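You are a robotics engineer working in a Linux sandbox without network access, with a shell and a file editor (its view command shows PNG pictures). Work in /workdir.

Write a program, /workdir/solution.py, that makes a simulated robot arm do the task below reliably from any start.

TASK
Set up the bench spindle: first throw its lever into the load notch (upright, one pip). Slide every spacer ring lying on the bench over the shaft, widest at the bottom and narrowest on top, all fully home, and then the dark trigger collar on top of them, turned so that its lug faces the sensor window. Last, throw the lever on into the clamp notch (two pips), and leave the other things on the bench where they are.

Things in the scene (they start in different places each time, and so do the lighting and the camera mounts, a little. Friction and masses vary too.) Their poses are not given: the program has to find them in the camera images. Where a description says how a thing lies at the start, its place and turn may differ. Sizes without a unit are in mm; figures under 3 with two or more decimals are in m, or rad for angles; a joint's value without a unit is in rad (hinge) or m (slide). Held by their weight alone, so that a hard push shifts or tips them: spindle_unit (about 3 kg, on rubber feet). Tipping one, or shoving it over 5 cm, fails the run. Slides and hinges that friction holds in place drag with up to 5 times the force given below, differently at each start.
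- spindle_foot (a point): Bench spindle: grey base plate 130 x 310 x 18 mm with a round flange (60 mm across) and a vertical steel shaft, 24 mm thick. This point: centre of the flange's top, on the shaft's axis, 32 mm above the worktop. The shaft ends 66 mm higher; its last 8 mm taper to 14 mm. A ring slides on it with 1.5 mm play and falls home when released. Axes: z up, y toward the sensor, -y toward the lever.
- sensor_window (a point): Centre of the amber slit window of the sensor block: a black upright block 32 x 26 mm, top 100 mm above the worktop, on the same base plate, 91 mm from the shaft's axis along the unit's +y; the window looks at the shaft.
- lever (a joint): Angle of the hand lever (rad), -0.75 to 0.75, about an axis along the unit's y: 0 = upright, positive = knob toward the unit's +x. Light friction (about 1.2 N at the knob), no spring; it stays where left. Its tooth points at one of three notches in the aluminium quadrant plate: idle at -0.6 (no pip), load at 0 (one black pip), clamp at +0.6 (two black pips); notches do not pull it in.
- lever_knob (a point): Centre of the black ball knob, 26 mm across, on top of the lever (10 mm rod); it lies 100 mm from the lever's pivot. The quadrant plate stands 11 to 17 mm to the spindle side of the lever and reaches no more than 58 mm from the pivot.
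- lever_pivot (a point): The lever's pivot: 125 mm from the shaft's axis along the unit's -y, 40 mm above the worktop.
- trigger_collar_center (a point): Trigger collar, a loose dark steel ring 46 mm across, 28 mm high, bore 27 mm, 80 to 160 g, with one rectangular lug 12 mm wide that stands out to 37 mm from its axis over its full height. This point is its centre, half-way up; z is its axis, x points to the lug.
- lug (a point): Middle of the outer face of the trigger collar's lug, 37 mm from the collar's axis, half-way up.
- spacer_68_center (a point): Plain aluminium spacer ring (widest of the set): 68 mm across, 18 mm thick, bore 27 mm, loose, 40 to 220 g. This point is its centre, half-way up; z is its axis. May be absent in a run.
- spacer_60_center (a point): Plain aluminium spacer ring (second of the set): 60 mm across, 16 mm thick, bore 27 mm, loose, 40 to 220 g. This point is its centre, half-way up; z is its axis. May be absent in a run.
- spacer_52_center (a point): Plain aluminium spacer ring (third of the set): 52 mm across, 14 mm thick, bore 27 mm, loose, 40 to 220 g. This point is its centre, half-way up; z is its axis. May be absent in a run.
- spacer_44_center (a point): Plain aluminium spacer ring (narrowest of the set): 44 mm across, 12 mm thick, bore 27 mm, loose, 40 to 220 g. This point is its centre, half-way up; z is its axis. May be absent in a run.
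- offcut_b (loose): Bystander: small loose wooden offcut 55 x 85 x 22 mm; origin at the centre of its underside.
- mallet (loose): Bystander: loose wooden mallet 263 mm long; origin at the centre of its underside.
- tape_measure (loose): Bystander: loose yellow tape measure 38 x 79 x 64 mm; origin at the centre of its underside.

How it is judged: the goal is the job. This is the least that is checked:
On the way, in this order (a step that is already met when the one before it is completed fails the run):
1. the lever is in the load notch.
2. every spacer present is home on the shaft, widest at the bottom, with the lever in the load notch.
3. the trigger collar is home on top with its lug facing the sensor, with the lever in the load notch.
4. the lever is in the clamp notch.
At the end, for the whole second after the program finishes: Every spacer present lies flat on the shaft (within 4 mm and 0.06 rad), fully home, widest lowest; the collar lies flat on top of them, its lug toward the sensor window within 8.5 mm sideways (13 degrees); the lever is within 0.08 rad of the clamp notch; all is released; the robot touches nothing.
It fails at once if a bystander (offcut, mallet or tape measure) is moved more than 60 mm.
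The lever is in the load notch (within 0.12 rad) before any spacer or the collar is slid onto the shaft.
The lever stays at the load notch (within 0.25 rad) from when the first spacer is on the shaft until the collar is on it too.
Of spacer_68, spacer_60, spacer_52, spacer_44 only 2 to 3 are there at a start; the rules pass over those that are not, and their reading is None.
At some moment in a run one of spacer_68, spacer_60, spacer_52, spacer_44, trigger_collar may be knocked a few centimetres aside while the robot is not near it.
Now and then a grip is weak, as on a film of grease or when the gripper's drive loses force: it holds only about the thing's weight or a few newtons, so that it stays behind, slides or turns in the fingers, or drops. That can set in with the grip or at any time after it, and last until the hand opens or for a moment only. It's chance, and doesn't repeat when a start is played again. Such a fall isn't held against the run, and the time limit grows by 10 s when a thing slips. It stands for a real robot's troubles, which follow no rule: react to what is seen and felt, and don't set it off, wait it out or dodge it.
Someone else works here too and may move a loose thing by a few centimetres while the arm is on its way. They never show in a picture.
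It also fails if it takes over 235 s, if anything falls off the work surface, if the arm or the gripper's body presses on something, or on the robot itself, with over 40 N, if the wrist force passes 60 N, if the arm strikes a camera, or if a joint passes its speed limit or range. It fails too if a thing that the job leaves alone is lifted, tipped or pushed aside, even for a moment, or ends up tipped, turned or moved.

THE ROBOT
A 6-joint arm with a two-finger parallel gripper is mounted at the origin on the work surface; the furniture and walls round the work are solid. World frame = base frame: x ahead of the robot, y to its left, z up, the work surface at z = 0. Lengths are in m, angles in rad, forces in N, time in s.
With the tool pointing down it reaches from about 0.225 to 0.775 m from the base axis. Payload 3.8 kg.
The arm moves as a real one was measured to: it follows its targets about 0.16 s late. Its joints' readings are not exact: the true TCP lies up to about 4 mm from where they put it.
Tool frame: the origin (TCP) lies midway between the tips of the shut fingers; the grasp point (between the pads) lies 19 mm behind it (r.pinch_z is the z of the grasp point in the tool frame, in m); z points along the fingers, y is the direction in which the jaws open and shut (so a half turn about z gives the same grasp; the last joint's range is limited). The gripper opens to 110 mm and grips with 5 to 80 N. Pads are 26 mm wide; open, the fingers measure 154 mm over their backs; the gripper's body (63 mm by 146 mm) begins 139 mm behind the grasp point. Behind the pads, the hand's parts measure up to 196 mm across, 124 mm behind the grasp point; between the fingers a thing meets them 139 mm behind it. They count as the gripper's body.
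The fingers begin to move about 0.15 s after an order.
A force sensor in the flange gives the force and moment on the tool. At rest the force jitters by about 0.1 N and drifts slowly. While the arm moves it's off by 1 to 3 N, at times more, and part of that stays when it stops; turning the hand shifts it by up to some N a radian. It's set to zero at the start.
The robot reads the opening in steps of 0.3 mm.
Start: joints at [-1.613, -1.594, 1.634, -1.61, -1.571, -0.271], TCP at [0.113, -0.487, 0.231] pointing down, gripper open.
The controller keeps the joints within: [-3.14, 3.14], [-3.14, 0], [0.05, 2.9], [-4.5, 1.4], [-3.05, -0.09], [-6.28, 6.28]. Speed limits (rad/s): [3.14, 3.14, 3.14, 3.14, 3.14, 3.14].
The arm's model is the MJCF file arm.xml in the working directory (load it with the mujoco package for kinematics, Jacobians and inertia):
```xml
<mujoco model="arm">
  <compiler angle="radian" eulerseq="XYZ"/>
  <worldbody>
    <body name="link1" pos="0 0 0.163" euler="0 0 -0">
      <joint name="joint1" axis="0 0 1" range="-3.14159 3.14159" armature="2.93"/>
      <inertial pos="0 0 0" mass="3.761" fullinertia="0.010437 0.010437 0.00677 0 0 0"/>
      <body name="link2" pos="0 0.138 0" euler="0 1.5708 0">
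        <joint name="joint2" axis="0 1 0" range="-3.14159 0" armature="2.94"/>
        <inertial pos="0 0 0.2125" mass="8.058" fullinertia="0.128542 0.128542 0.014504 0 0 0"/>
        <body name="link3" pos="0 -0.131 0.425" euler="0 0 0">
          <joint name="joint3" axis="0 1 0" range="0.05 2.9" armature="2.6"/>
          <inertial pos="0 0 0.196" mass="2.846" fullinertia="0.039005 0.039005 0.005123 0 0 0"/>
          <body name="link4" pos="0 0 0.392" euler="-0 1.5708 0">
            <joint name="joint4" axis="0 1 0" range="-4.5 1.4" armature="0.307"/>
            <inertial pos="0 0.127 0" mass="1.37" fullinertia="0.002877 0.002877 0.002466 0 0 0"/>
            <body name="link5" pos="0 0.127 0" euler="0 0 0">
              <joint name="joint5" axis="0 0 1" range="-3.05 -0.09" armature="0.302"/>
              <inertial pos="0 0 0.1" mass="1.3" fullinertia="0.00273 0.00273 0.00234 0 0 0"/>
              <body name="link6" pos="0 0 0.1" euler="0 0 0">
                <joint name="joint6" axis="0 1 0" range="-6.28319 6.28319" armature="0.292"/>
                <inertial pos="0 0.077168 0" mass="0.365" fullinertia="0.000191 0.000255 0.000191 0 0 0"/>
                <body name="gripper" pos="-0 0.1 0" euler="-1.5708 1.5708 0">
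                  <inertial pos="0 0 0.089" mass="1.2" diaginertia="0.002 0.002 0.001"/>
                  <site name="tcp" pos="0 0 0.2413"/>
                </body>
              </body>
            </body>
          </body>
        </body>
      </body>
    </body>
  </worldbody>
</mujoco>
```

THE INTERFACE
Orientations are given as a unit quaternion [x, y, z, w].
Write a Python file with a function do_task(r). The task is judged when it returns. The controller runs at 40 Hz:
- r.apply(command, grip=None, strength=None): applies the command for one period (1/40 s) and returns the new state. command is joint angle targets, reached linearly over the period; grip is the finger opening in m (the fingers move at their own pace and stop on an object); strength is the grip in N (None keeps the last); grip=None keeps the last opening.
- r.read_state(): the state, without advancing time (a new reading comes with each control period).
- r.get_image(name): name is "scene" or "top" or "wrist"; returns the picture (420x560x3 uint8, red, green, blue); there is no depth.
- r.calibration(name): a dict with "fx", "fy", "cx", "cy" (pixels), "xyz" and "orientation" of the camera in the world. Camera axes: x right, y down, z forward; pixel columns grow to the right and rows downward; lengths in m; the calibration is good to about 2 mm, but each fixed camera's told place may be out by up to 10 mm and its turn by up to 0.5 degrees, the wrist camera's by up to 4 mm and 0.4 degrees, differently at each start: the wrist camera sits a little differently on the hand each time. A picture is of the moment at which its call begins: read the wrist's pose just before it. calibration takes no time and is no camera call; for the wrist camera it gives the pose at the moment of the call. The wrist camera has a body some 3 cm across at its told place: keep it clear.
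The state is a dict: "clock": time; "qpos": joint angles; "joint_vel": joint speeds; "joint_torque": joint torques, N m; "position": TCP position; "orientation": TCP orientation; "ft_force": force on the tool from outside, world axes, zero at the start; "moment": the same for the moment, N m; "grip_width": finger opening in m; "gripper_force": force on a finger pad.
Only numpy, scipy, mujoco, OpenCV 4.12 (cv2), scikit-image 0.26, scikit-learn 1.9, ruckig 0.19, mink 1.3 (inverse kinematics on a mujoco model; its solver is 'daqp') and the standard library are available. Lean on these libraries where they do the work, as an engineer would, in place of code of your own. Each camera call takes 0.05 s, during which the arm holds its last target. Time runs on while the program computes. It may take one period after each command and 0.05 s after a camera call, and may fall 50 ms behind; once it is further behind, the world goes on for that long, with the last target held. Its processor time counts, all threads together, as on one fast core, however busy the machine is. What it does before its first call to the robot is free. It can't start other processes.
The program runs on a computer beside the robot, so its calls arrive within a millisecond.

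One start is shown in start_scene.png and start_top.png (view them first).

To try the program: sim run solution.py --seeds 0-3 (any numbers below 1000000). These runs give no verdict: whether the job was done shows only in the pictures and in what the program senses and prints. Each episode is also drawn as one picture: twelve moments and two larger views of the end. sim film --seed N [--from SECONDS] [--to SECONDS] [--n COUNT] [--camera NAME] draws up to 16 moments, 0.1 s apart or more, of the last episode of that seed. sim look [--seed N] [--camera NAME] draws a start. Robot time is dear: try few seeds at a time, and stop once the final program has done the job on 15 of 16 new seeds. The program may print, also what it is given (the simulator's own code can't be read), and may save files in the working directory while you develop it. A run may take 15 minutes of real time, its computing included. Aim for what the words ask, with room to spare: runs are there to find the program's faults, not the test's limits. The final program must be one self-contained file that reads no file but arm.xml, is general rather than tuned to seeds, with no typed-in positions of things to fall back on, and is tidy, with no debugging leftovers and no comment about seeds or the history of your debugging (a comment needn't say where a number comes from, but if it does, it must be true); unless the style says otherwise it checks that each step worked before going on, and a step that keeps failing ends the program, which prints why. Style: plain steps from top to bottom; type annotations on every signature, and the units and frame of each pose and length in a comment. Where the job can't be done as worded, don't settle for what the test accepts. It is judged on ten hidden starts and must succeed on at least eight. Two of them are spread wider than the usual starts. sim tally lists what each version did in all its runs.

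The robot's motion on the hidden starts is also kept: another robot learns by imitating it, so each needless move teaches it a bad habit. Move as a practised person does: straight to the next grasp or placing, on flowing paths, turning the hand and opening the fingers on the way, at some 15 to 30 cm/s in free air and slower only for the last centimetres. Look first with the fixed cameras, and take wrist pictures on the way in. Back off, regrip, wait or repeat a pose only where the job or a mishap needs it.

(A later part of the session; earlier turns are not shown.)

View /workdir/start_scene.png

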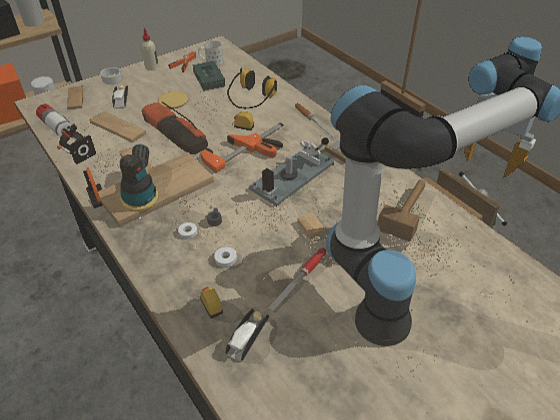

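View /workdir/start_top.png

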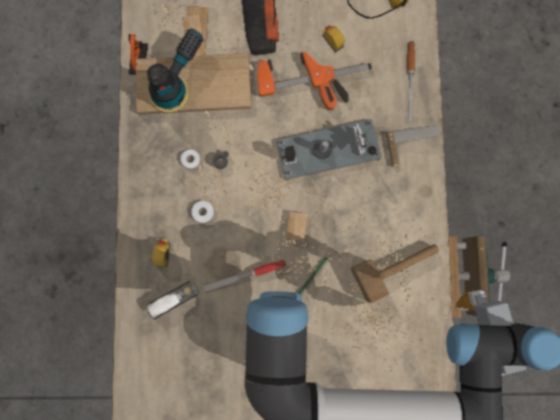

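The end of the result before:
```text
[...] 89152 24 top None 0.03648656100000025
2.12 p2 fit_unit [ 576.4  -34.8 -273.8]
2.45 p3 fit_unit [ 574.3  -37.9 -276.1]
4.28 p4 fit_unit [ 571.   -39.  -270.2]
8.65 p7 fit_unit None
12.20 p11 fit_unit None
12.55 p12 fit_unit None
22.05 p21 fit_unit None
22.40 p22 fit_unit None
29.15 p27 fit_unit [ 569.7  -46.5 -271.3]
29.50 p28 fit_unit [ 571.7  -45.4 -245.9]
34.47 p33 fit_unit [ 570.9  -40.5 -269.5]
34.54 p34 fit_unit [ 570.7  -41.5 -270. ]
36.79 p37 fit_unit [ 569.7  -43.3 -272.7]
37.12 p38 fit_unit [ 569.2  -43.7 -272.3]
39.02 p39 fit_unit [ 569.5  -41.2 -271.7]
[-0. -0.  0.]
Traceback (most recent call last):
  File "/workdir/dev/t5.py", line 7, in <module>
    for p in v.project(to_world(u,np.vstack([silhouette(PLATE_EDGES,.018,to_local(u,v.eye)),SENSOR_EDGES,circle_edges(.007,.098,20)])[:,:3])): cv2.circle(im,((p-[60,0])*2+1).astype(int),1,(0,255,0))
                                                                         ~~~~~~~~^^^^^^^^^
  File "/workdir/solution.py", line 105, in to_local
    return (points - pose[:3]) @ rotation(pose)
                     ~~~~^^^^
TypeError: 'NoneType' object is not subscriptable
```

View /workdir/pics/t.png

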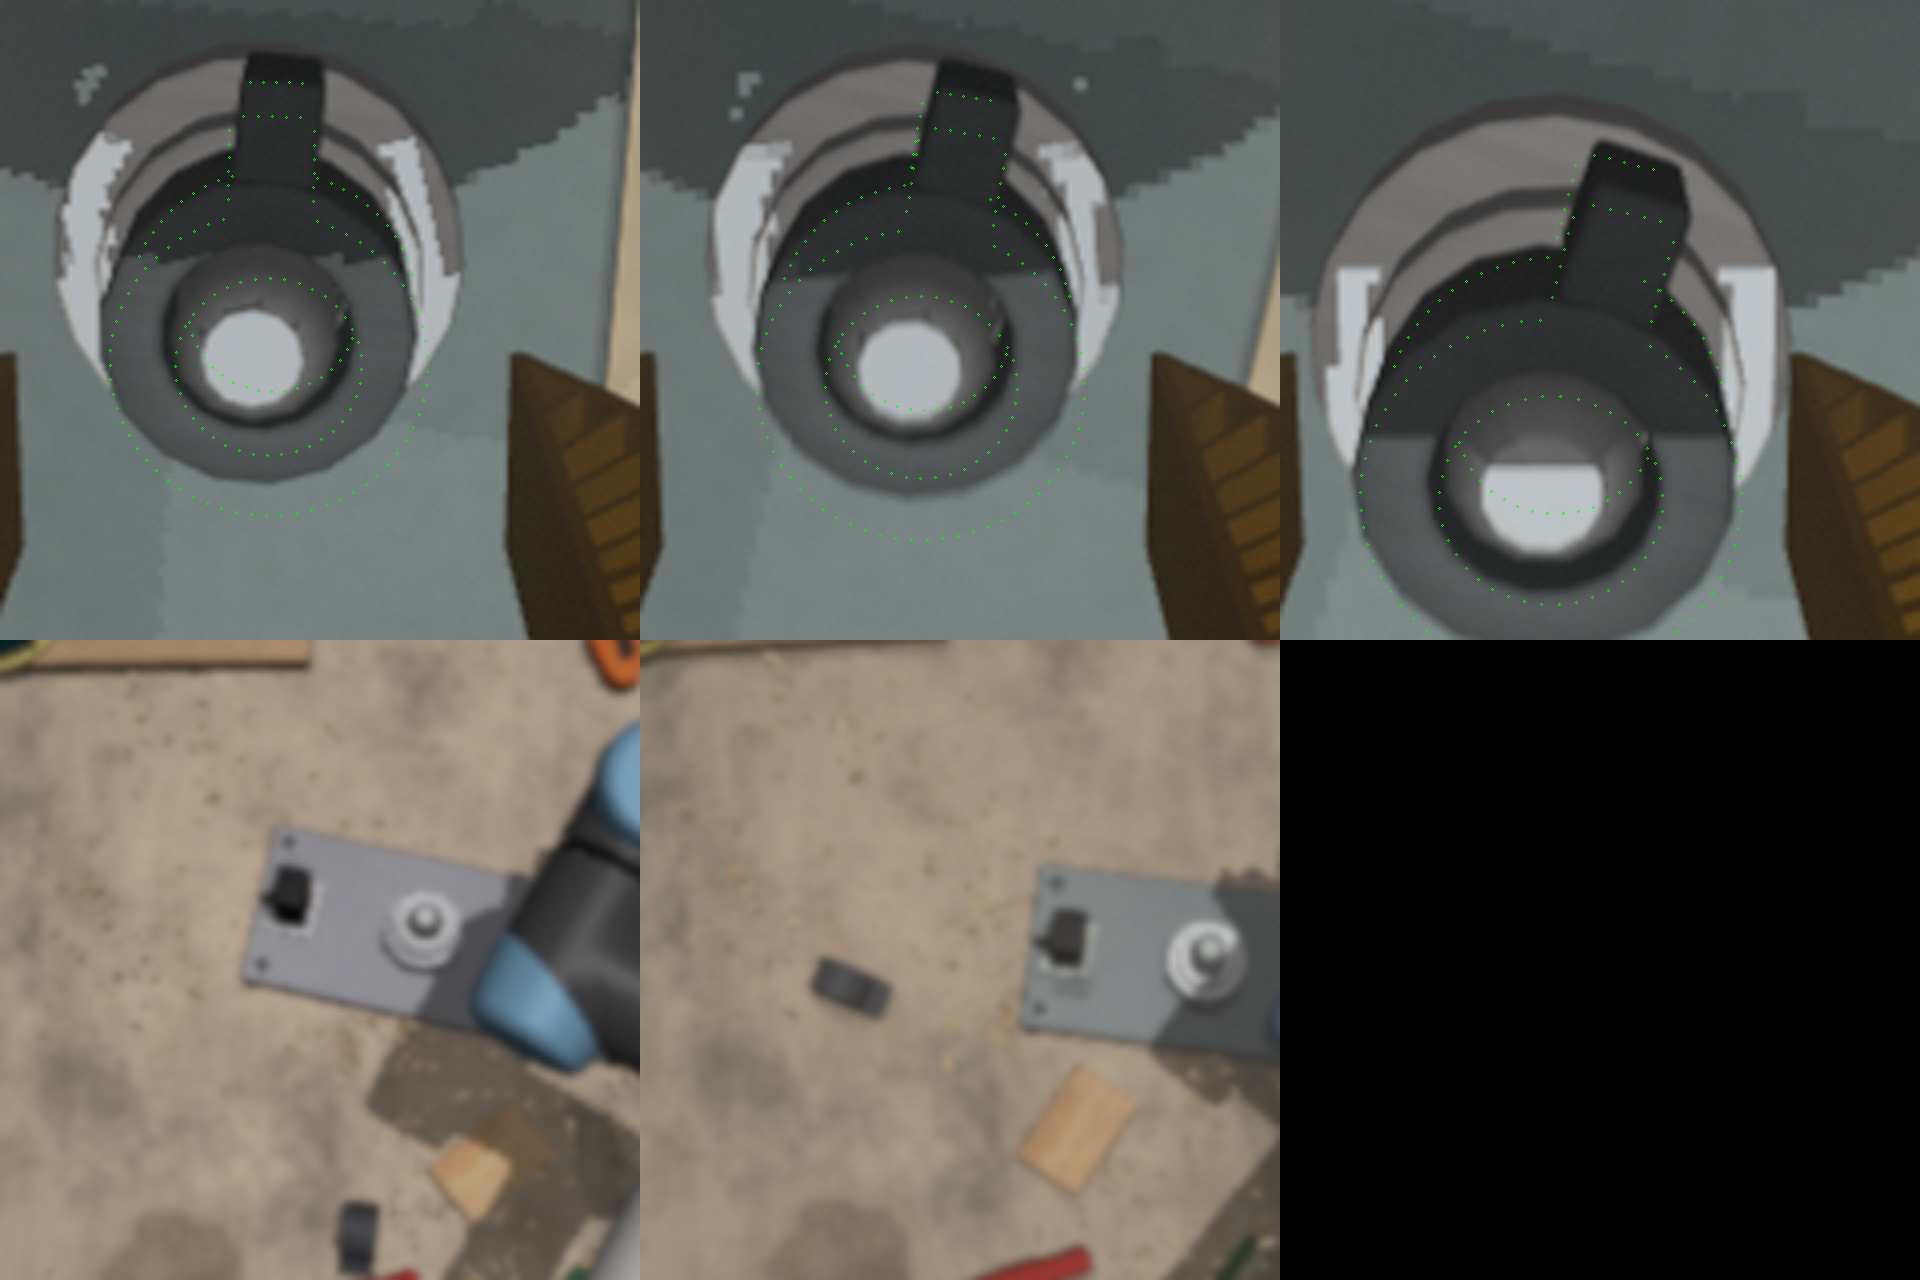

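```bash
cd /workdir; PYTHONPATH=dev python3 - <<'E'
from ed import *
rep("[0.02, 0.02, 1e-5, 0.1,","[0.02, 0.02, 0.003, 0.1,")
rep("    return flat_pose(*origin[:2], 0.0, sides.pose[3])","    return flat_pose(*origin, sides.pose[3])")
save()
E
cat > dev/t6.py <<'E'
from rp import *
shr=float(sys.argv[1]);E=line_edges(rectangle(PLATE_SIZE-2*shr,-.02,.018),.004);S.PLATE_SIDES,S.PLATE_ENDS=E[E[:,3]==0],E[E[:,3]!=0];Z=[]
for f in sorted(glob.glob('data/run_*.pkl')):
    L,P,C,e,B=load(f);seen=set();U=[];miss=0;H=[]
    for n,i,o in C:
        if i<2 or (n,i) in seen: continue
        seen.add((n,i))
        if n=='fit_ring': last=o[0]
        if n=='see_held' and o is not None: r=min(B.rings,key=lambda r:abs(r.thickness-.0047-o[2]));B.stack=B.rings[:B.rings.index(r)]
        if n=='fit_unit':
            v=wv(P[i],e);h=('see_held',i) in seen
            if h: v.hide(to_world(last,r.visible_edges(to_local(last,v.eye))[:,:3]))
            elif i>12: B.stack=B.rings
            if B.update_unit(v):
                U.append(B.unit[:4]*1e3)
                if '09182' in f: print('    ',i,U[-1])
            else: miss+=1
    U=np.array(U);Z.append(np.median(U[:,2]));print(f[9:14],e*1e3,'z',round(Z[-1],1),'sd',U[1:].std(0),'miss',miss,len(U))
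print(np.mean(Z))
E
python3 dev/t6.py 0; python3 dev/t6.py 0.0005
```

```text
     2 [ 578.1  -32.1  -10.  -275.4]
     3 [ 574.9  -35.9   -6.5 -275.2]
     4 [ 571.3  -38.6   -1.5 -272. ]
     7 [ 577.6  -42.9  -11.9 -271.6]
     11 [ 581.1  -40.2  -14.4 -272.3]
     12 [ 576.4  -38.9  -13.5 -271.7]
     21 [ 576.6  -42.1  -11.1 -275.3]
     22 [ 574.8  -40.    -9.9 -275.4]
     27 [ 570.6  -48.2  -10.4 -271.4]
     28 [ 571.   -45.2   -3.9 -253.5]
     33 [ 571.   -40.5   -0.9 -269.1]
     34 [ 571.   -40.5   -1.1 -269.2]
     37 [ 569.7  -44.3   -2.1 -273.9]
     38 [ 569.4  -43.7   -2.6 -274.9]
     39 [ 569.1  -42.1   -1.9 -273.1]
09182 [-0.2 -4.3  2. ] z -6.5 sd [3.6 3.  4.9 5.4] miss 0 15
10919 [-0.3 -0.5  1.1] z -1.8 sd [1.1 0.7 0.3 0.6] miss 0 12
12260 [-0.6  0.7  2.5] z -2.1 sd [1.1 0.7 0.3 0.4] miss 2 12
16994 [-2.6  0.5  0.4] z -1.1 sd [0.9 0.7 0.4 1.9] miss 0 12
39513 [-3.6  1.1 -1.8] z -3.6 sd [2.7 2.1 4.4 7.6] miss 1 13
39979 [-1.3 -1.7  0.5] z -2.4 sd [0.7 1.2 1.1 1.5] miss 0 14
43736 [-2.1  0.2 -0.3] z -1.2 sd [1.  0.6 0.6 0.7] miss 1 11
52146 [ 2.6  0.5 -1.8] z -2.6 sd [0.6 0.7 0.4 0.5] miss 2 12
53484 [-0.3  1.3 -0. ] z -1.3 sd [1.2 1.  0.7 1.9] miss 0 14
63070 [-3.2  0.2 -1.1] z -2.2 sd [1.  1.4 1.2 1.1] miss 0 12
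65285 [-2.1 -3.2 -0.1] z -2.0 sd [1.3 0.5 0.2 0.9] miss 0 18
68429 [-0.7 -1.3  0.7] z -2.3 sd [1.1 1.1 0.2 0.5] miss 0 14
76969 [ 0.9 -1.   2.4] z -2.3 sd [0.4 0.8 0.3 0.5] miss 1 9
81297 [-2.7 -3.1 -2.4] z -1.9 sd [1.2 0.7 0.3 0.7] miss 1 11
89152 [-0.5  1.9  0.7] z -1.1 sd [0.7 0.5 0.8 1. ] miss 0 7
95389 [ 0.4 -0.3 -3.7] z -1.8 sd [1.3 0.8 0.3 0.4] miss 1 13
-2.2633498592786014
     2 [ 577.1  -33.4   -7.3 -276.1]
     3 [ 574.2  -36.8   -4.1 -274.1]
     4 [ 570.9  -40.     1.3 -271.8]
     7 [ 576.5  -43.1   -8.7 -271.3]
     11 [ 579.7  -40.9  -11.8 -272.6]
     12 [ 575.9  -39.3  -10.8 -271.4]
     21 [ 576.5  -39.5   -8.7 -276. ]
     22 [ 574.3  -40.4   -7.2 -274.2]
     27 [ 571.   -47.3   -8.1 -271.8]
     28 [ 571.3  -44.8   -1.6 -251.4]
     33 [ 570.9  -40.5    1.3 -269.4]
     34 [ 570.9  -40.5    1.3 -269.1]
     37 [ 569.9  -43.4    0.5 -273.8]
     38 [ 569.6  -42.8    0.1 -274.4]
     39 [ 569.8  -41.3    0.7 -273.2]
09182 [-0.2 -4.3  2. ] z -4.1 sd [3.1 2.5 4.8 5.7] miss 0 15
10919 [-0.3 -0.5  1.1] z 0.8 sd [1.1 0.6 0.2 0.6] miss 0 12
12260 [-0.6  0.7  2.5] z 0.5 sd [1.  0.4 0.2 0.4] miss 2 12
16994 [-2.6  0.5  0.4] z 1.5 sd [0.7 0.3 0.5 2. ] miss 0 12
39513 [-3.6  1.1 -1.8] z -0.9 sd [2.4 1.5 4.4 7.3] miss 1 13
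39979 [-1.3 -1.7  0.5] z 0.2 sd [0.5 0.8 1.  1.7] miss 0 14
43736 [-2.1  0.2 -0.3] z 1.4 sd [1.  0.9 0.6 0.8] miss 1 11
52146 [ 2.6  0.5 -1.8] z 0.1 sd [0.3 0.6 0.3 0.6] miss 2 12
53484 [-0.3  1.3 -0. ] z 1.5 sd [1.  0.6 0.6 2. ] miss 0 14
63070 [-3.2  0.2 -1.1] z 0.5 sd [0.9 0.9 1.3 1.1] miss 0 12
65285 [-2.1 -3.2 -0.1] z 0.7 sd [1.2 0.5 0.2 0.9] miss 0 18
68429 [-0.7 -1.3  0.7] z 0.2 sd [1.  0.5 0.3 0.6] miss 0 14
76969 [ 0.9 -1.   2.4] z 0.3 sd [0.3 0.3 0.3 0.4] miss 1 9
81297 [-2.7 -3.1 -2.4] z 0.6 sd [1.  0.8 0.3 0.6] miss 1 11
89152 [-0.5  1.9  0.7] z 1.4 sd [0.7 0.4 0.8 1.1] miss 0 7
95389 [ 0.4 -0.3 -3.7] z 0.7 sd [1.1 0.3 0.3 0.6] miss 1 13
0.3493434075298363
```

```bash
cd /workdir; cat > dev/t5.py <<'E'
from rp import *
o=[]
L,P,C,e,B=load('data/run_09182.pkl');u=flat_pose(.5715,-.040,0,-.271)
for i in(12,22,28):
    v=wv(P[i],e)
    for src in (P[i][3][...,::-1],np.clip(170+View(*P[i][2:]).layers[...,[1,1,1]]*80,0,255).astype(np.uint8)):
        im=cv2.resize(src[:320,40:460],None,fx=1.5,fy=1.5,interpolation=cv2.INTER_CUBIC)
        for p in v.project(to_world(u,np.vstack([silhouette(PLATE_EDGES,.018,to_local(u,v.eye))[::2],SENSOR_EDGES,circle_edges(.007,.098,20)])[:,:3])): cv2.circle(im,((p-[40,0])*1.5+.75).astype(int),1,(0,255,0))
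        o.append(im)
cv2.imwrite('pics/t.png',np.vstack([np.hstack(o[::2]),np.hstack(o[1::2])]))
v=wv(P[12],e);E=PLATE_SIDES[facing(PLATE_SIDES,to_local(u,v.eye))];p=v.project(to_world(u,E[20,:3]));print(p,v.project(to_world(u,E[20,:3]-[0,0,.018])));x,y=p.astype(int)
for k in range(x-4,x+14): print(k,P[12][3][y,k],v.layers[y,k])
E
python3 dev/t5.py
```

View /workdir/pics/t.png

```text
Traceback (most recent call last):
  File "/workdir/dev/t5.py", line 11, in <module>
    v=wv(P[12],e);E=PLATE_SIDES[facing(PLATE_SIDES,to_local(u,v.eye))];p=v.project(to_world(u,E[20,:3]));print(p,v.project(to_world(u,E[20,:3]-[0,0,.018])));x,y=p.astype(int)
                                                                                              ~^^^^^^^
IndexError: index 20 is out of bounds for axis 0 with size 0
```

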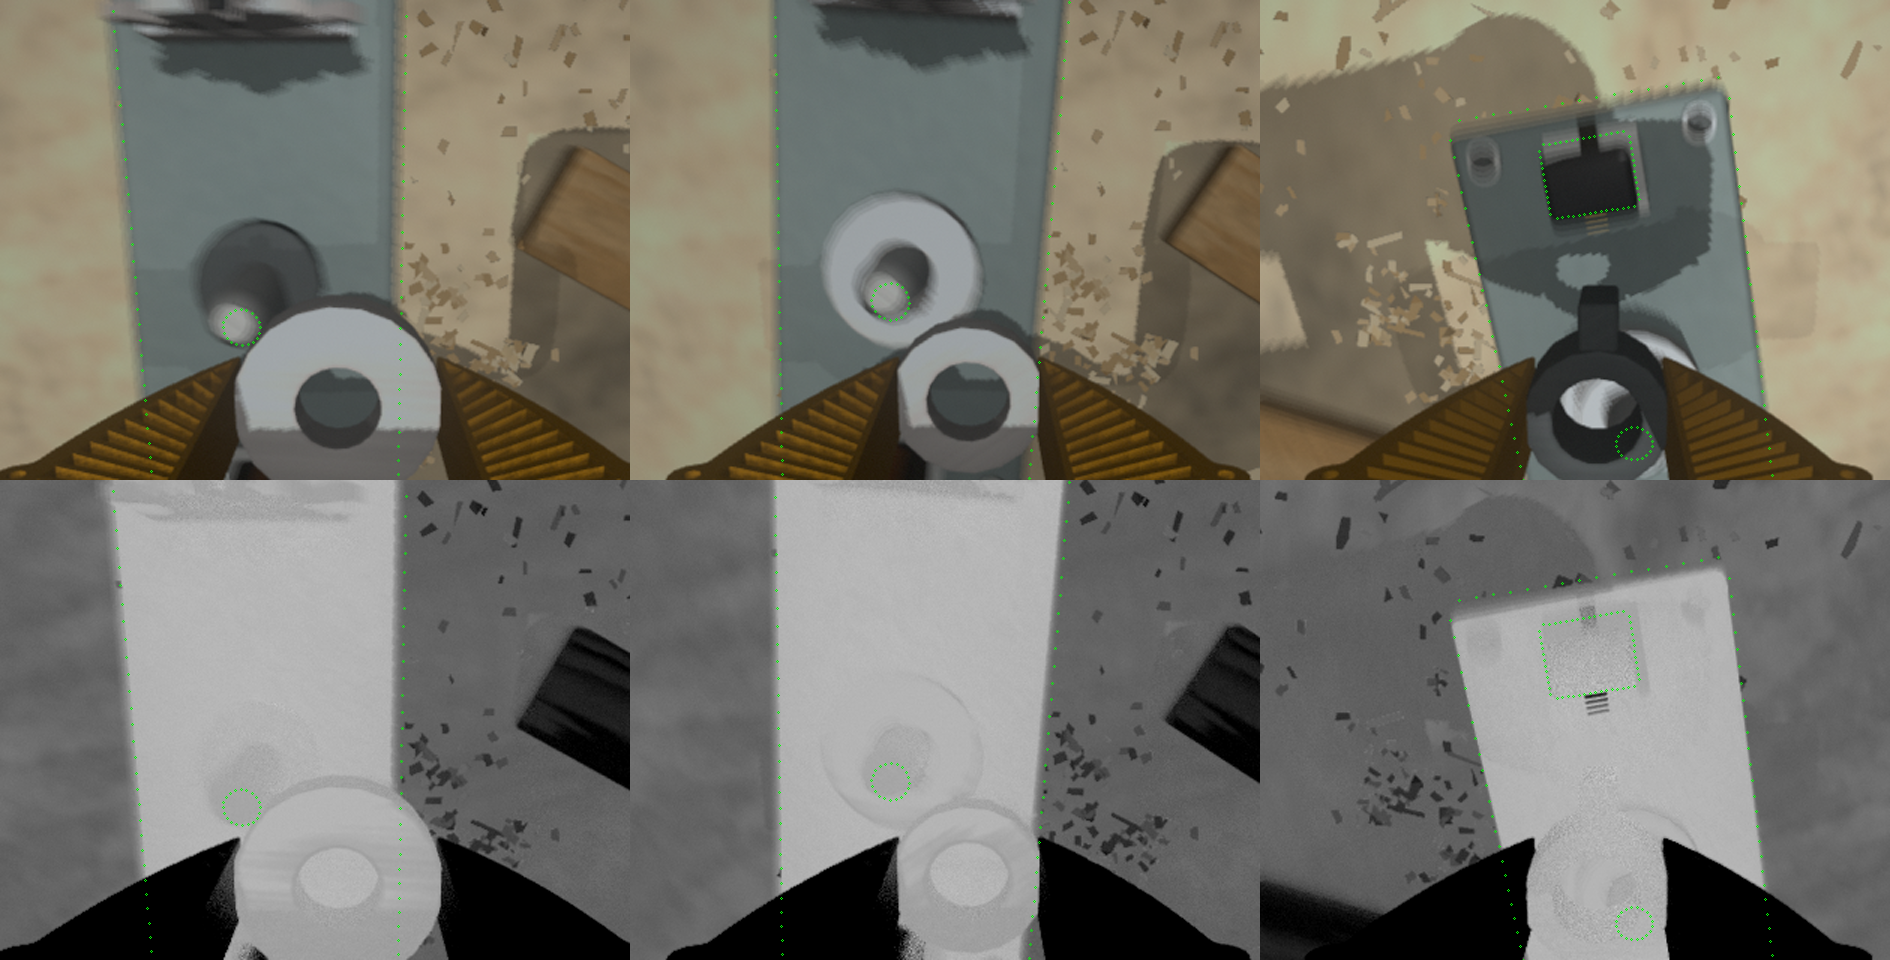

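```bash
cd /workdir; PYTHONPATH=dev python3 - <<'E'
from ed import *
rep("    return flat_pose(*origin, sides.pose[3])","    return flat_pose(*origin[:2], 0.0, sides.pose[3])")
rep("PLATE = rectangle(PLATE_SIZE, PLATE_CENTRE_Y, PLATE_TOP)","PLATE = rectangle(PLATE_SIZE - 0.0009, PLATE_CENTRE_Y, PLATE_TOP)  # it looks slightly smaller")
rep("        red, green, blue =","        self.smear = 0.0  # m by which the camera's motion may displace things\n        red, green, blue =")
rep('''        self.tick(PERIOD)  # run ahead before the camera call holds the target
''','''        before = self.pose
        self.tick(PERIOD)  # run ahead before the camera call holds the target
''')
rep('''        view.eye += tool @ self.mount_error
''','''        view.eye += tool @ self.mount_error
        moved = self.pose - before
        view.smear = (np.linalg.norm(moved[:2]) + 0.1 * abs(wrap(moved[3]))) * BLUR_TIME / PERIOD
''')
rep("GOOD_SUPPORT = ","BLUR_TIME = 0.015  # s by which a motion-blurred picture may seem to lag\nGOOD_SUPPORT = ")
rep('''        if pose is not None:
            self.unit = pose
        return pose is not None
''','''        if pose is None:
            return False
        sharp = view.smear < 0.0015
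        if sharp or np.linalg.norm(pose[:2] - self.unit[:2]) > 3 * view.smear:
            self.unit = pose
        return True
''')
rep("(0.07, 0.006)","(0.06, 0.0005)")
between("    arm.aim(over_shaft())\n    for left","    underside = ",'''    def look_and_steer() -> float:
        """Correct the aim from a picture of the ring and the unit; returns by how much (m)."""
        nonlocal held
        view = arm.look()
        held = see_held(arm, view, ring, held)
        if held is None:
            set_down(arm, bench, ring)
            raise Mishap("it sat crooked in the fingers")
        rim = (ring.diameter / 2 + 0.001) * spokes(16) + held[:3]
        view.hide(to_world(arm.pose, np.vstack([rim, rim - [0, 0, ring.thickness]])))
        bench.update_unit(view)
        before = arm.goal
        arm.aim(over_shaft(), APPROACH_SPEED)
        return np.linalg.norm(arm.goal[:2] - before[:2])

    arm.aim(over_shaft())
    arm.run(until_left=0.04)
    look_and_steer()
    arm.run(until_left=0.012)
    arm.aim_z(CARRY_Z - 0.016, THREADING_SPEED)
    arm.run(until_left=0.008)
    for _ in range(TRIES):
        if look_and_steer() < 0.004:
            break
        arm.run()

''')
rep("offset[:2]), CARRY_Z, yaw])","offset[:2]), arm.goal[2], yaw])")
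rep("best, best_overlap = None, 0.78","best, best_overlap = None, least_overlap")
rep("def find_standing(view: View, ring: Ring, near: Array) ->","def find_standing(view: View, ring: Ring, near: Array, least_overlap: float = 0.78) ->")
rep("find_standing(top, ring, lost_at)","find_standing(top, ring, lost_at, 0.5)")
rep("    view = arm.look()\n    if over_shaft and see","    view = arm.look()\n    bench.update_unit(view)\n    if over_shaft and see")
save()
E
sed -i "s/\['position'\]\[:2\]);print/['position'][:2],.5 if P[i][0]=='top' else .78);print/" dev/t4.py; python3 dev/t4.py | head -6
sed -i 's/if k not in _D and/if (b.rings[k].is_collar or not ONLY) and k not in _D and/' dev/drop.py
(cat solution.py dev/tail.py dev/drop.py; echo "ONLY=1;DISTS=[0.3,0.2,0.16,0.13,0.1,0.07]") > dev/rec.py; time sim run dev/rec.py --seeds 12-15
```

```text
76969 30 wrist [ 405.2   15.2   23.  3036.9    0.     0. ] 0.07849224799999988
76969 31 wrist None 0.07594382199999994
76969 32 top [317.1  32.5  23.  104.7   0.    0. ] 0.05829451599999991
89152 22 wrist None 0.10273982500000045
89152 23 wrist [ 504.2  159.2   23.  4293.5    0.     0. ] 0.08519969900000035
89152 24 top [508.2 157.8  23.  942.5   0.    0. ] 0.04973048499999955
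seed 12: ran (53.69 s, 2.22 s of it while the program computed)
  peaks (forces smoothed over 0.04 s; joint_speed as a share of its limit): {'wrist_N': 19.08, 'joint_speed': 0.55}; upsets: ['spacer_52 knocked at 19.7 s']
  printed:
    28.4 INJECT drop 3 0.126
    28.8 The collar: it slipped out of the fingers.
    31.9 The collar: it is not where it was.
    52.3 Stopped: the collar does not lie so that it can be gripped.
    data/run_76969
seed 13: ran (32.85 s)
  peaks (forces smoothed over 0.04 s; joint_speed as a share of its limit): {'wrist_N': 10.55, 'joint_speed': 0.7}; upsets: ['spindle_unit was moved 32 mm at 1.8 s']
  printed:
    22.4 INJECT drop 2 0.298
    22.8 The collar: it slipped out of the fingers.
    31.6 Done: the 60 mm spacer, the 44 mm spacer, the collar on, lever at 0.57 rad.
    data/run_89152
seed 14: ran (33.01 s, 1.08 s of it while the program computed)
  peaks (forces smoothed over 0.04 s; joint_speed as a share of its limit): {'wrist_N': 11.13, 'joint_speed': 0.49}
  printed:
    20.9 The collar: it slipped out of the fingers.
    24.8 INJECT drop 2 0.066
    25.2 The collar: it slipped out of the fingers.
    31.7 Stopped: the collar is not to be found.
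    data/run_43736
seed 15: ran (33.07 s, 0.24 s of it while the program computed)
  peaks (forces smoothed over 0.04 s; joint_speed as a share of its limit): {'wrist_N': 7.91, 'joint_speed': 0.58}
  printed:
    22.0 INJECT drop 2 0.096
    22.5 The collar: it slipped out of the fingers.
    31.7 Done: the 68 mm spacer, the 52 mm spacer, the collar on, lever at 0.58 rad.
    data/run_09182
seed 12 drawn, picture: /workdir/pics/film_41_12.png
seed 13 drawn, picture: /workdir/pics/film_41_13.png
seed 14 drawn, picture: /workdir/pics/film_41_14.png
seed 15 drawn, picture: /workdir/pics/film_41_15.png
4 run

real	3m36.515s
user	0m0.062s
sys	0m0.059s
```

```bash
cd /workdir; grep -E "unit|lever" data/run_09182.txt; python3 - <<'E'
import pickle,subprocess
a=[]
for k,t,n in(('76969',28.8,9),('43736',25.2,3)):
    P=pickle.load(open(f'data/run_{k}.pkl','rb'))[1];I=[i for i,p in enumerate(P) if p[1]['clock']>t][:n];a.append(k+':'+','.join(map(str,I)))
    for i in I: print(i,P[i][1]['position'].round(3))
subprocess.run(['python3','dev/show.py',*a])
E
grep -A12 "^28.8" data/run_76969.txt
```

View /workdir/pics/t.png

```text
0.00 p1 find_lever -0.405
2.16 p2 fit_unit [ 577.   -33.5 -277.4]
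2.16 p2 find_lever None
2.56 p3 fit_unit [ 572.1  -38.4 -273. ]
2.56 p3 find_lever -0.425
4.36 p4 fit_unit [ 570.9  -39.6 -271. ]
4.36 p4 find_lever -0.007
9.13 p8 fit_unit [ 574.7  -42.2 -271.6]
9.51 p9 fit_unit [ 572.1  -40.4 -271.2]
15.21 p14 fit_unit None
15.58 p15 fit_unit [ 571.8  -41.4 -270.9]
22.66 p21 fit_unit [ 570.7  -41.1 -271. ]
26.83 p26 fit_unit None
27.21 p27 fit_unit [ 570.9  -41.7 -275.7]
29.13 p30 fit_unit [ 569.2  -44.8 -270.4]
29.13 p30 find_lever -0.005
29.51 p31 fit_unit [ 569.2  -42.2 -270.5]
29.51 p31 find_lever -0.007
31.43 p32 fit_unit [ 569.7  -41.9 -272.8]
31.43 p32 find_lever 0.583
31.68 Done: the 68 mm spacer, the 52 mm spacer, the collar on, lever at 0.58 rad.
23 [0.562 0.002 0.128]
24 [ 0.562 -0.     0.177]
25 [0.577 0.062 0.158]
26 [0.586 0.104 0.143]
27 [0.595 0.142 0.129]
28 [0.596 0.145 0.128]
29 [0.596 0.146 0.177]
30 [ 0.539 -0.139  0.18 ]
31 [0.338 0.096 0.18 ]
21 [ 0.571 -0.137  0.126]
22 [ 0.571 -0.137  0.177]
23 [ 0.569 -0.134  0.071]
28.80 The collar: it slipped out of the fingers.
29.00 p23 fit_unit [ 561.5  -22.4 -190.7]
29.00 p23 fit_ring the collar [ 384.3   41.4   28.  5854.2   -0.    -0. ] 0.30
29.00 p23 fit_ring the collar [ 390.    33.2   46.  6025.1   -0.    -0. ] 0.28
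29.75 p24 fit_ring the collar [ 577.5   82.6   28.  1477.4   -0.    -0. ] 0.42
29.75 p24 fit_ring the collar [ 573.2   74.8   46.  1505.8    0.    -0. ] 0.42
29.75 p24 fit_ring the collar [ 572.6   73.6   50.3 1501.5  228.5  -39.2] 0.46
29.75 p24 fit_ring the collar [ 570.6   67.7   65.6 1456.5  187.1  -27.4] 0.46
29.75 p24 fit_ring the collar [ 574.5   77.9   43.2 1519.   276.1  -19. ] 0.45
29.75 p24 fit_ring the collar [ 570.9   68.7   62.2 1458.    85.4   -3. ] 0.44
29.75 p24 fit_ring the collar [ 575.1   78.8   35.5 1423.4  -17.5  134.9] 0.36
29.75 p24 fit_ring the collar [574.   72.9  51.5 642.   85.7 354.5] 0.36
29.75 p24 fit_ring the collar [ 592.4  124.7   12.7 4101.8  -58.8  243.8] 0.52
```

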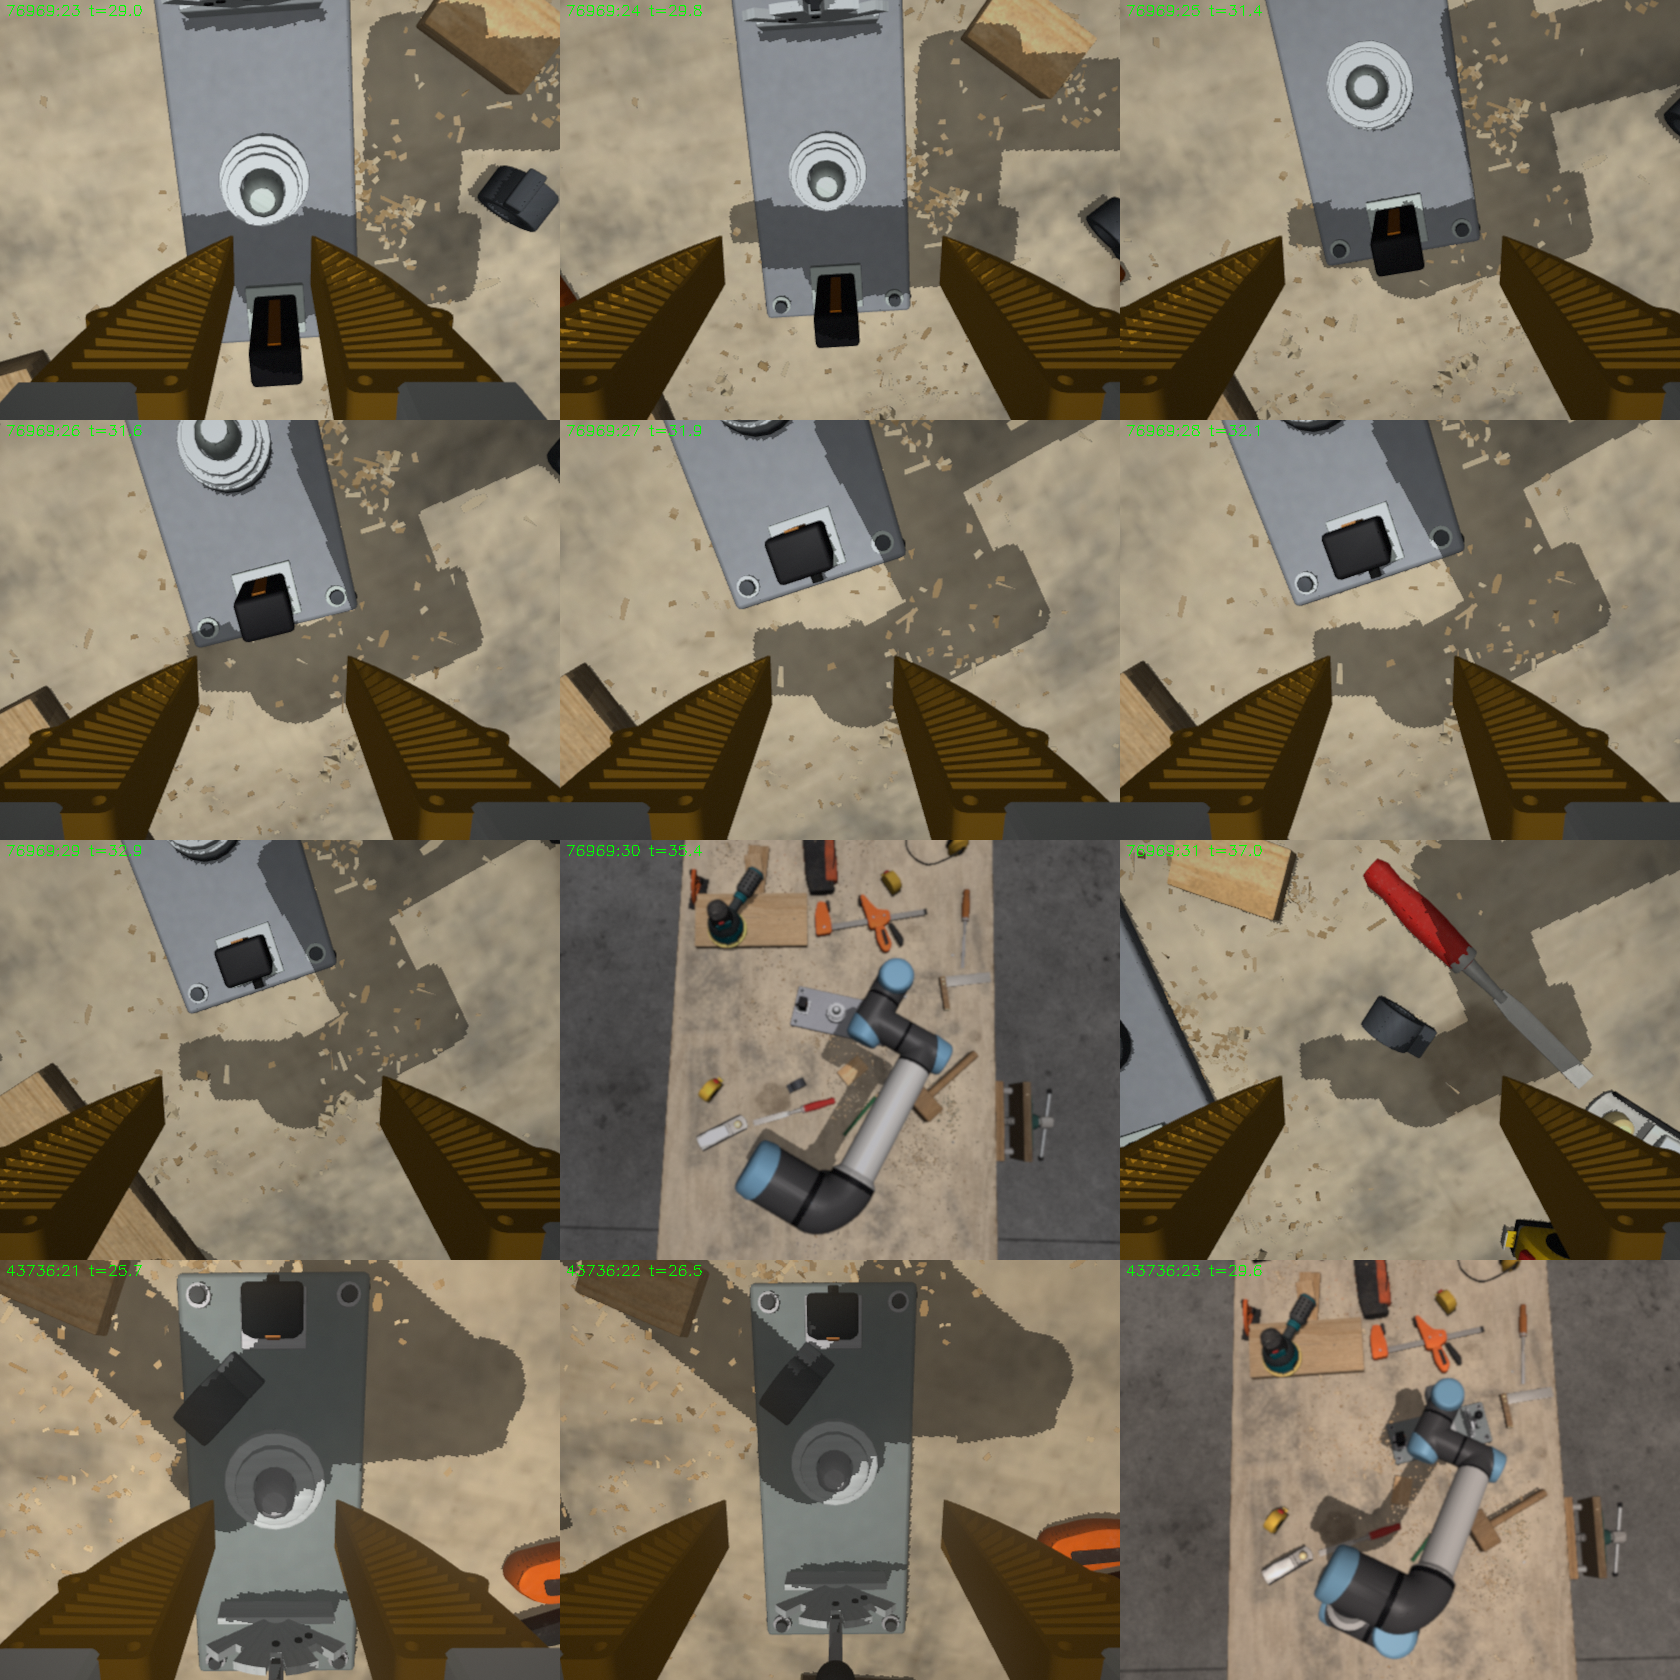

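```bash
cd /workdir; cat > dev/t5.py <<'E'
from rp import *
L,P,C,e,B=load('data/run_76969.pkl')
for i in range(30,len(P)):
    v=wv(P[i],e) if P[i][0]=='wrist' else View(*P[i][2:])
    print(i,P[i][0],P[i][1]['position']*1e3,[(None if (o:=find_standing(v,B.rings[-1],np.array([.34,.1]),t)) is None else o[:4]*1e3) for t in(.7,.78,.85,.9)])
L,P,C,e,B=load('data/run_89152.pkl');print([(i,p[1]['clock'],p[1]['position']*1e3) for i,p in enumerate(P) if 22.8<p[1]['clock']<28])
E
python3 dev/t5.py; python3 dev/show.py 76969:31z,31c,32,33,34,35
```

View /workdir/pics/t.png

```text
30 top [ 539.5 -139.3  179.9] [array([ 335. ,   99.3,   23. , 1885. ]), None, None, None]
31 wrist [338.4  95.6 180.2] [array([ 335.3,   89.8,   23. , 1989.7]), array([ 335.3,   89.8,   23. , 1989.7]), array([ 335.3,   89.8,   23. , 1989.7]), array([ 335.3,   89.8,   23. , 1989.7])]
32 wrist [335.3  90.1 129.8] [array([ 330.8,   98.2,   23. , 5236. ]), array([ 330.8,   98.2,   23. , 5236. ]), array([ 330.8,   98.2,   23. , 5236. ]), array([ 330.8,   98.2,   23. , 5236. ])]
33 wrist [397.9 136.7 175.4] [array([ 365.6,  107.9,   23. , 2094.4]), array([ 365.6,  107.9,   23. , 2094.4]), array([ 365.6,  107.9,   23. , 2094.4]), array([ 365.6,  107.9,   23. , 2094.4])]
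34 wrist [367.6 109.8 131.4] [array([ 365.1,  108.1,   23. , 2094.4]), array([ 365.1,  108.1,   23. , 2094.4]), array([ 365.1,  108.1,   23. , 2094.4]), array([ 365.1,  108.1,   23. , 2094.4])]
35 wrist [432.3 146.7 175.4] [array([ 395.4,  125.7,   23. , 2094.4]), array([ 395.4,  125.7,   23. , 2094.4]), array([ 395.4,  125.7,   23. , 2094.4]), array([ 395.4,  125.7,   23. , 2094.4])]
36 wrist [397.7 127.  131.4] [array([ 395.4,  125.8,   23. , 2094.4]), array([ 395.4,  125.8,   23. , 2094.4]), array([ 395.4,  125.8,   23. , 2094.4]), array([ 395.4,  125.8,   23. , 2094.4])]
37 wrist [462.6 164.3 175.4] [array([ 425.9,  143. ,   23. , 2094.4]), array([ 425.9,  143. ,   23. , 2094.4]), array([ 425.9,  143. ,   23. , 2094.4]), None]
38 wrist [428.2 144.4 131.4] [array([ 425.9,  143.1,   23. , 2094.4]), array([ 425.9,  143.1,   23. , 2094.4]), array([ 425.9,  143.1,   23. , 2094.4]), array([ 425.9,  143.1,   23. , 2094.4])]
[(17, 22.975, array([507.4,  91.1, 128. ])), (18, 23.4, array([506.2,  95.5, 128. ])), (19, 24.25, array([499.6, 144.6,  62.6])), (20, 26.65, array([510.3, -67.1, 127.9])), (21, 27.025, array([ 512.7, -116.8,  125.7])), (22, 27.95, array([ 513.3, -117.1,   70.9]))]
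```

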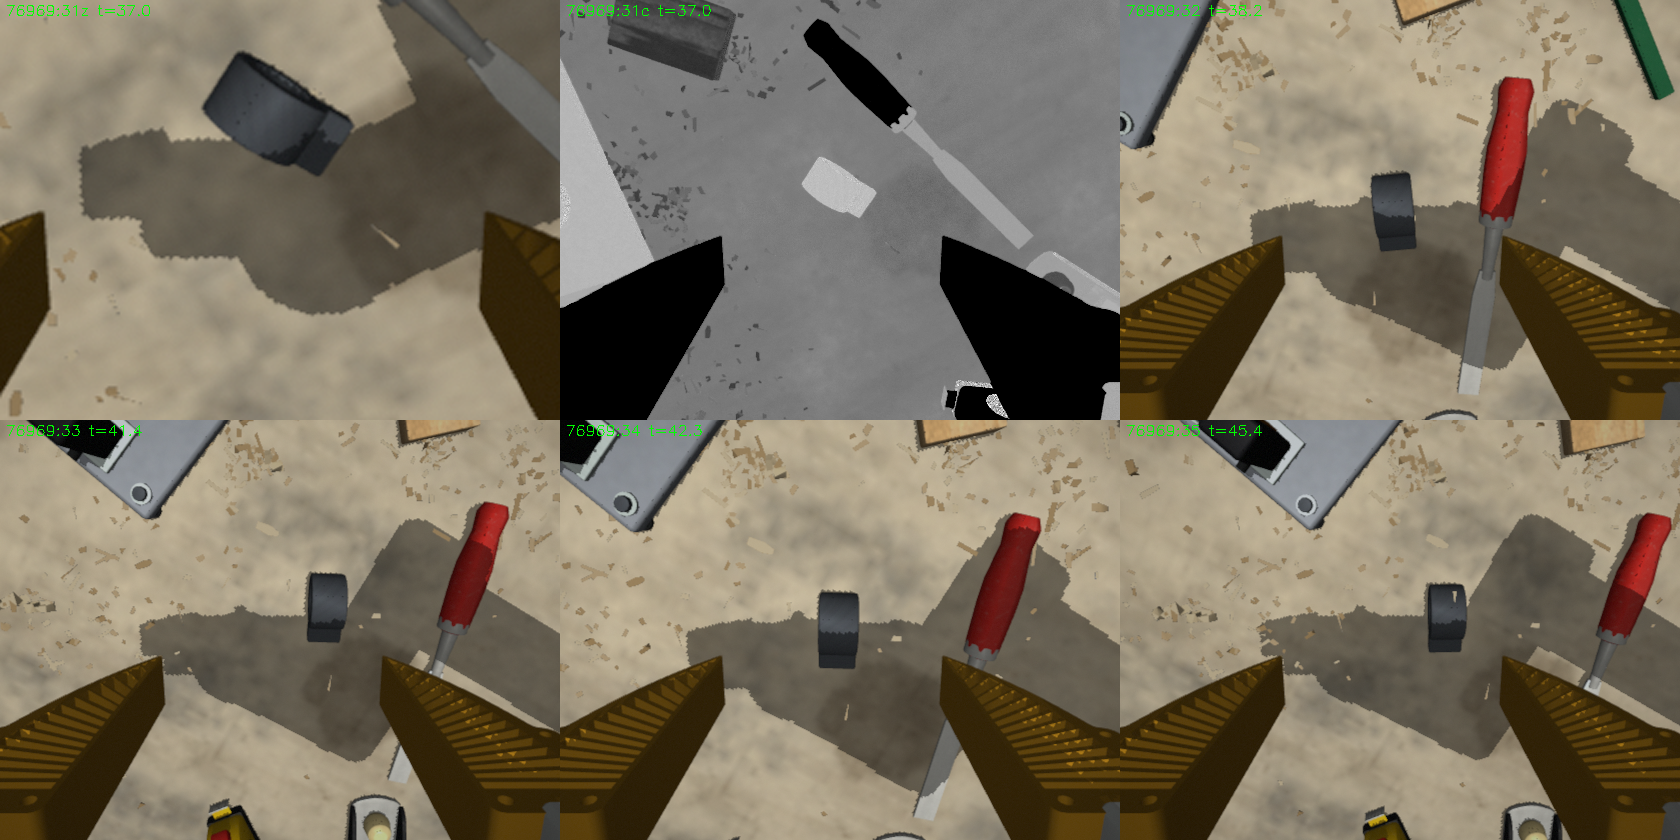

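```bash
cd /workdir; PYTHONPATH=dev python3 - <<'E'
from ed import *
rep("from_rpy_radians(np.pi, 0.0","from_rpy_radians(np.pi + self.lean, 0.0")
rep("        self.opening: float | None","        self.lean = 0.0  # rad about tool x, away from pointing down\n        self.opening: float | None")
rep("self.opening = width - 0.016","self.opening = max(width - 0.016, 0.0)")
rep("    def wait(",'''    def lean_to(self, angle: float) -> None:
        """Lean the hand about tool x to this angle (rad), while any strokes go on."""
        turn = Stroke(np.array([0, 0, 0, angle - self.lean]), APPROACH_SPEED)
        while turn.age < turn.profile.duration:
            turn.age += PERIOD
            self.lean = angle - turn.remainder(0.0)[3]
            self.tick()

    def wait(''')
between("def set_down(","    arm.aim_z(ring.diameter / 2 + 0.02)",'''def go_to_clear_patch(arm: Arm, bench: Bench, ring: Ring, length: float) -> None:
    """Carry a ring to above bare worktop that also runs `length` (m) along the hand frame's -y."""
    places = arm.goal[:2] + np.vstack([r * spokes(24)[:, :2] for r in np.linspace(0, 0.3, 21)])
    lane = np.linspace(0, -length, 6)[:, None] * rotation(flat_pose(*arm.goal))[:2, 1]
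    room = bench.clearance(ring, places[:, None] + lane).min(axis=1)
    lack = np.maximum(ring.diameter / 2 + 0.04 - room, 0)
    hard_to_reach = np.abs(np.linalg.norm(places, axis=1) - np.mean(REACH)) > 0.18
    cost = 20 * lack + hard_to_reach + np.linalg.norm(places - arm.goal[:2], axis=1)
    arm.aim_z(CARRY_Z)
    arm.run(until_left=0.02)
    arm.aim(np.array([*places[cost.argmin()], CARRY_Z, arm.goal[3]]))
    arm.run(until_left=0.01)


def set_down(arm: Arm, bench: Bench, ring: Ring) -> None:
    """Lower a badly held ring onto the nearest clear patch of the worktop."""
    arm.brake()
    go_to_clear_patch(arm, bench, ring, 0.0)
''')
between("def topple(","def search_from_top",'''def lay_flat(arm: Arm, bench: Bench, ring: Ring, standing: Array) -> None:
    """Pinch a ring that stands on its rim at this pose (world), lean it over and let it tip."""
    lean, bite = 0.78, 0.018  # rad; m from the ring's top down to the fingertips
    ring.pose = standing
    arm.opening = ring.thickness + 3 * JAW_GAP
    arm.aim(np.array([*standing[:2], CARRY_Z, arm.nearest_yaw(standing[3], np.pi)]))
    arm.run(until_left=0.015)
    arm.aim_z(ring.diameter - bite, APPROACH_SPEED)
    if arm.run_until_touch() is not None or not arm.grip(ring.thickness):
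        return
    arm.held_width = None  # if it drops now, the next look finds it
    bench.clutter = bench.clutter_without(ring)
    go_to_clear_patch(arm, bench, ring, 0.18)
    arm.aim_z((ring.diameter - bite) * np.cos(lean) + ring.thickness / 2 * np.sin(lean) + 0.004,
              THREADING_SPEED)
    arm.lean_to(lean)
    arm.run_until_touch()
    arm.release(ring.thickness)
    arm.wait(0.15)
    back = rotation(flat_pose(*arm.goal)) @ [0, -0.05, 0.03]  # out from under the ring
    arm.aim(arm.goal + [*back, 0], APPROACH_SPEED)
    arm.run(until_left=0.02)
    arm.aim(np.array([*(arm.goal - [*back, 0])[:2], SEARCH_Z, arm.goal[3]]))
    arm.lean_to(0.0)


''')
rep("            topple(arm","            lay_flat(arm")
rep("        posts += [",'''        posts += [(to_world(self.unit, np.array([0, SENSOR_Y, 0])), 0.022, SENSOR_TOP)]
        posts += [''')
rep("the stack and its fellows","stack, sensor, other rings")
save()
E
cat > dev/err.py <<'E'
# errors put into the in-hand estimate: an offset, a false "crooked", a wrong lug angle
_sh=see_held;_N={}
def see_held(arm,view,ring,held):
    k=len(_B[0].stack);e=np.zeros(6)
    if k==0: e[:2]=np.random.default_rng(int(abs(_R.pics[1][2]['xyz'][0])*1e7)).choice([-1,1],2)*[.004,.003]
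    if ring.is_collar: e[3]=0.4
    o=_sh(arm,view,ring,held-e*(k in _N))
    if k==1 and k not in _N: o=None
    _N[k]=1
    return None if o is None else o+e
_wrap2=Arm.run_until_touch
def _t(s):
    o=_wrap2(s)
    if o is not None: print('touch',o,s.goal*1e3)
    return o
Arm.run_until_touch=_t
E
(cat solution.py dev/tail.py dev/drop.py; echo "ONLY=1;DISTS=[0.3,0.2,0.16,0.13,0.1,0.07]") > dev/rec.py; cat solution.py dev/tail.py dev/err.py > dev/rec2.py;  sim run dev/rec.py --seeds 12; sim run dev/rec2.py --seeds 16-17
```

```text
seed 12: ran (49.93 s, 0.23 s of it while the program computed)
  peaks (forces smoothed over 0.04 s; joint_speed as a share of its limit): {'wrist_N': 19.08, 'joint_speed': 0.66}; upsets: ['spacer_52 knocked at 19.7 s']
  printed:
    28.4 INJECT drop 3 0.126
    28.8 The collar: it slipped out of the fingers.
    48.5 Done: the 60 mm spacer, the 52 mm spacer, the 44 mm spacer, the collar on, lever at 0.56 rad.
    data/run_76969
seed 12 drawn, picture: /workdir/pics/film_42_12.png
1 run
seed 16: ran (41.37 s, 0.44 s of it while the program computed)
  peaks (forces smoothed over 0.04 s; joint_speed as a share of its limit): {'wrist_N': 12.06, 'joint_speed': 0.5}; upsets: ['spacer_68 was moved 20 mm at 5.9 s']
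  printed:
    10.3 touch [ 4.2 -3.2  5.6] [ 669.7  -78.3   95.5 1481.7]
    18.5 The 52 mm spacer: it sat crooked in the fingers.
    21.1 The 52 mm spacer: it slipped out of the fingers.
    33.5 The collar: its lug is -0.38 rad off the sensor.
    40.1 Done: the 68 mm spacer, the 52 mm spacer, the collar on, lever at 0.57 rad.
    data/run_97354
seed 17: ran (41.68 s, 0.42 s of it while the program computed)
  peaks (forces smoothed over 0.04 s; joint_speed as a share of its limit): {'wrist_N': 11.36, 'joint_speed': 0.29}
  printed:
    10.7 touch [3.3 5.2 5.1] [ 661.6 -148.9   98.9 1490.4]
    11.4 touch [3.7 3.2 5.4] [ 663.1 -146.9   94.8 1490.4]
    21.5 The 52 mm spacer: it sat crooked in the fingers.
    34.4 The collar: its lug is -0.39 rad off the sensor.
    40.3 Done: the 60 mm spacer, the 52 mm spacer, the collar on, lever at 0.57 rad.
    data/run_35820
seed 16 drawn, picture: /workdir/pics/film_44_16.png
seed 17 drawn, picture: /workdir/pics/film_44_17.png
2 run
```

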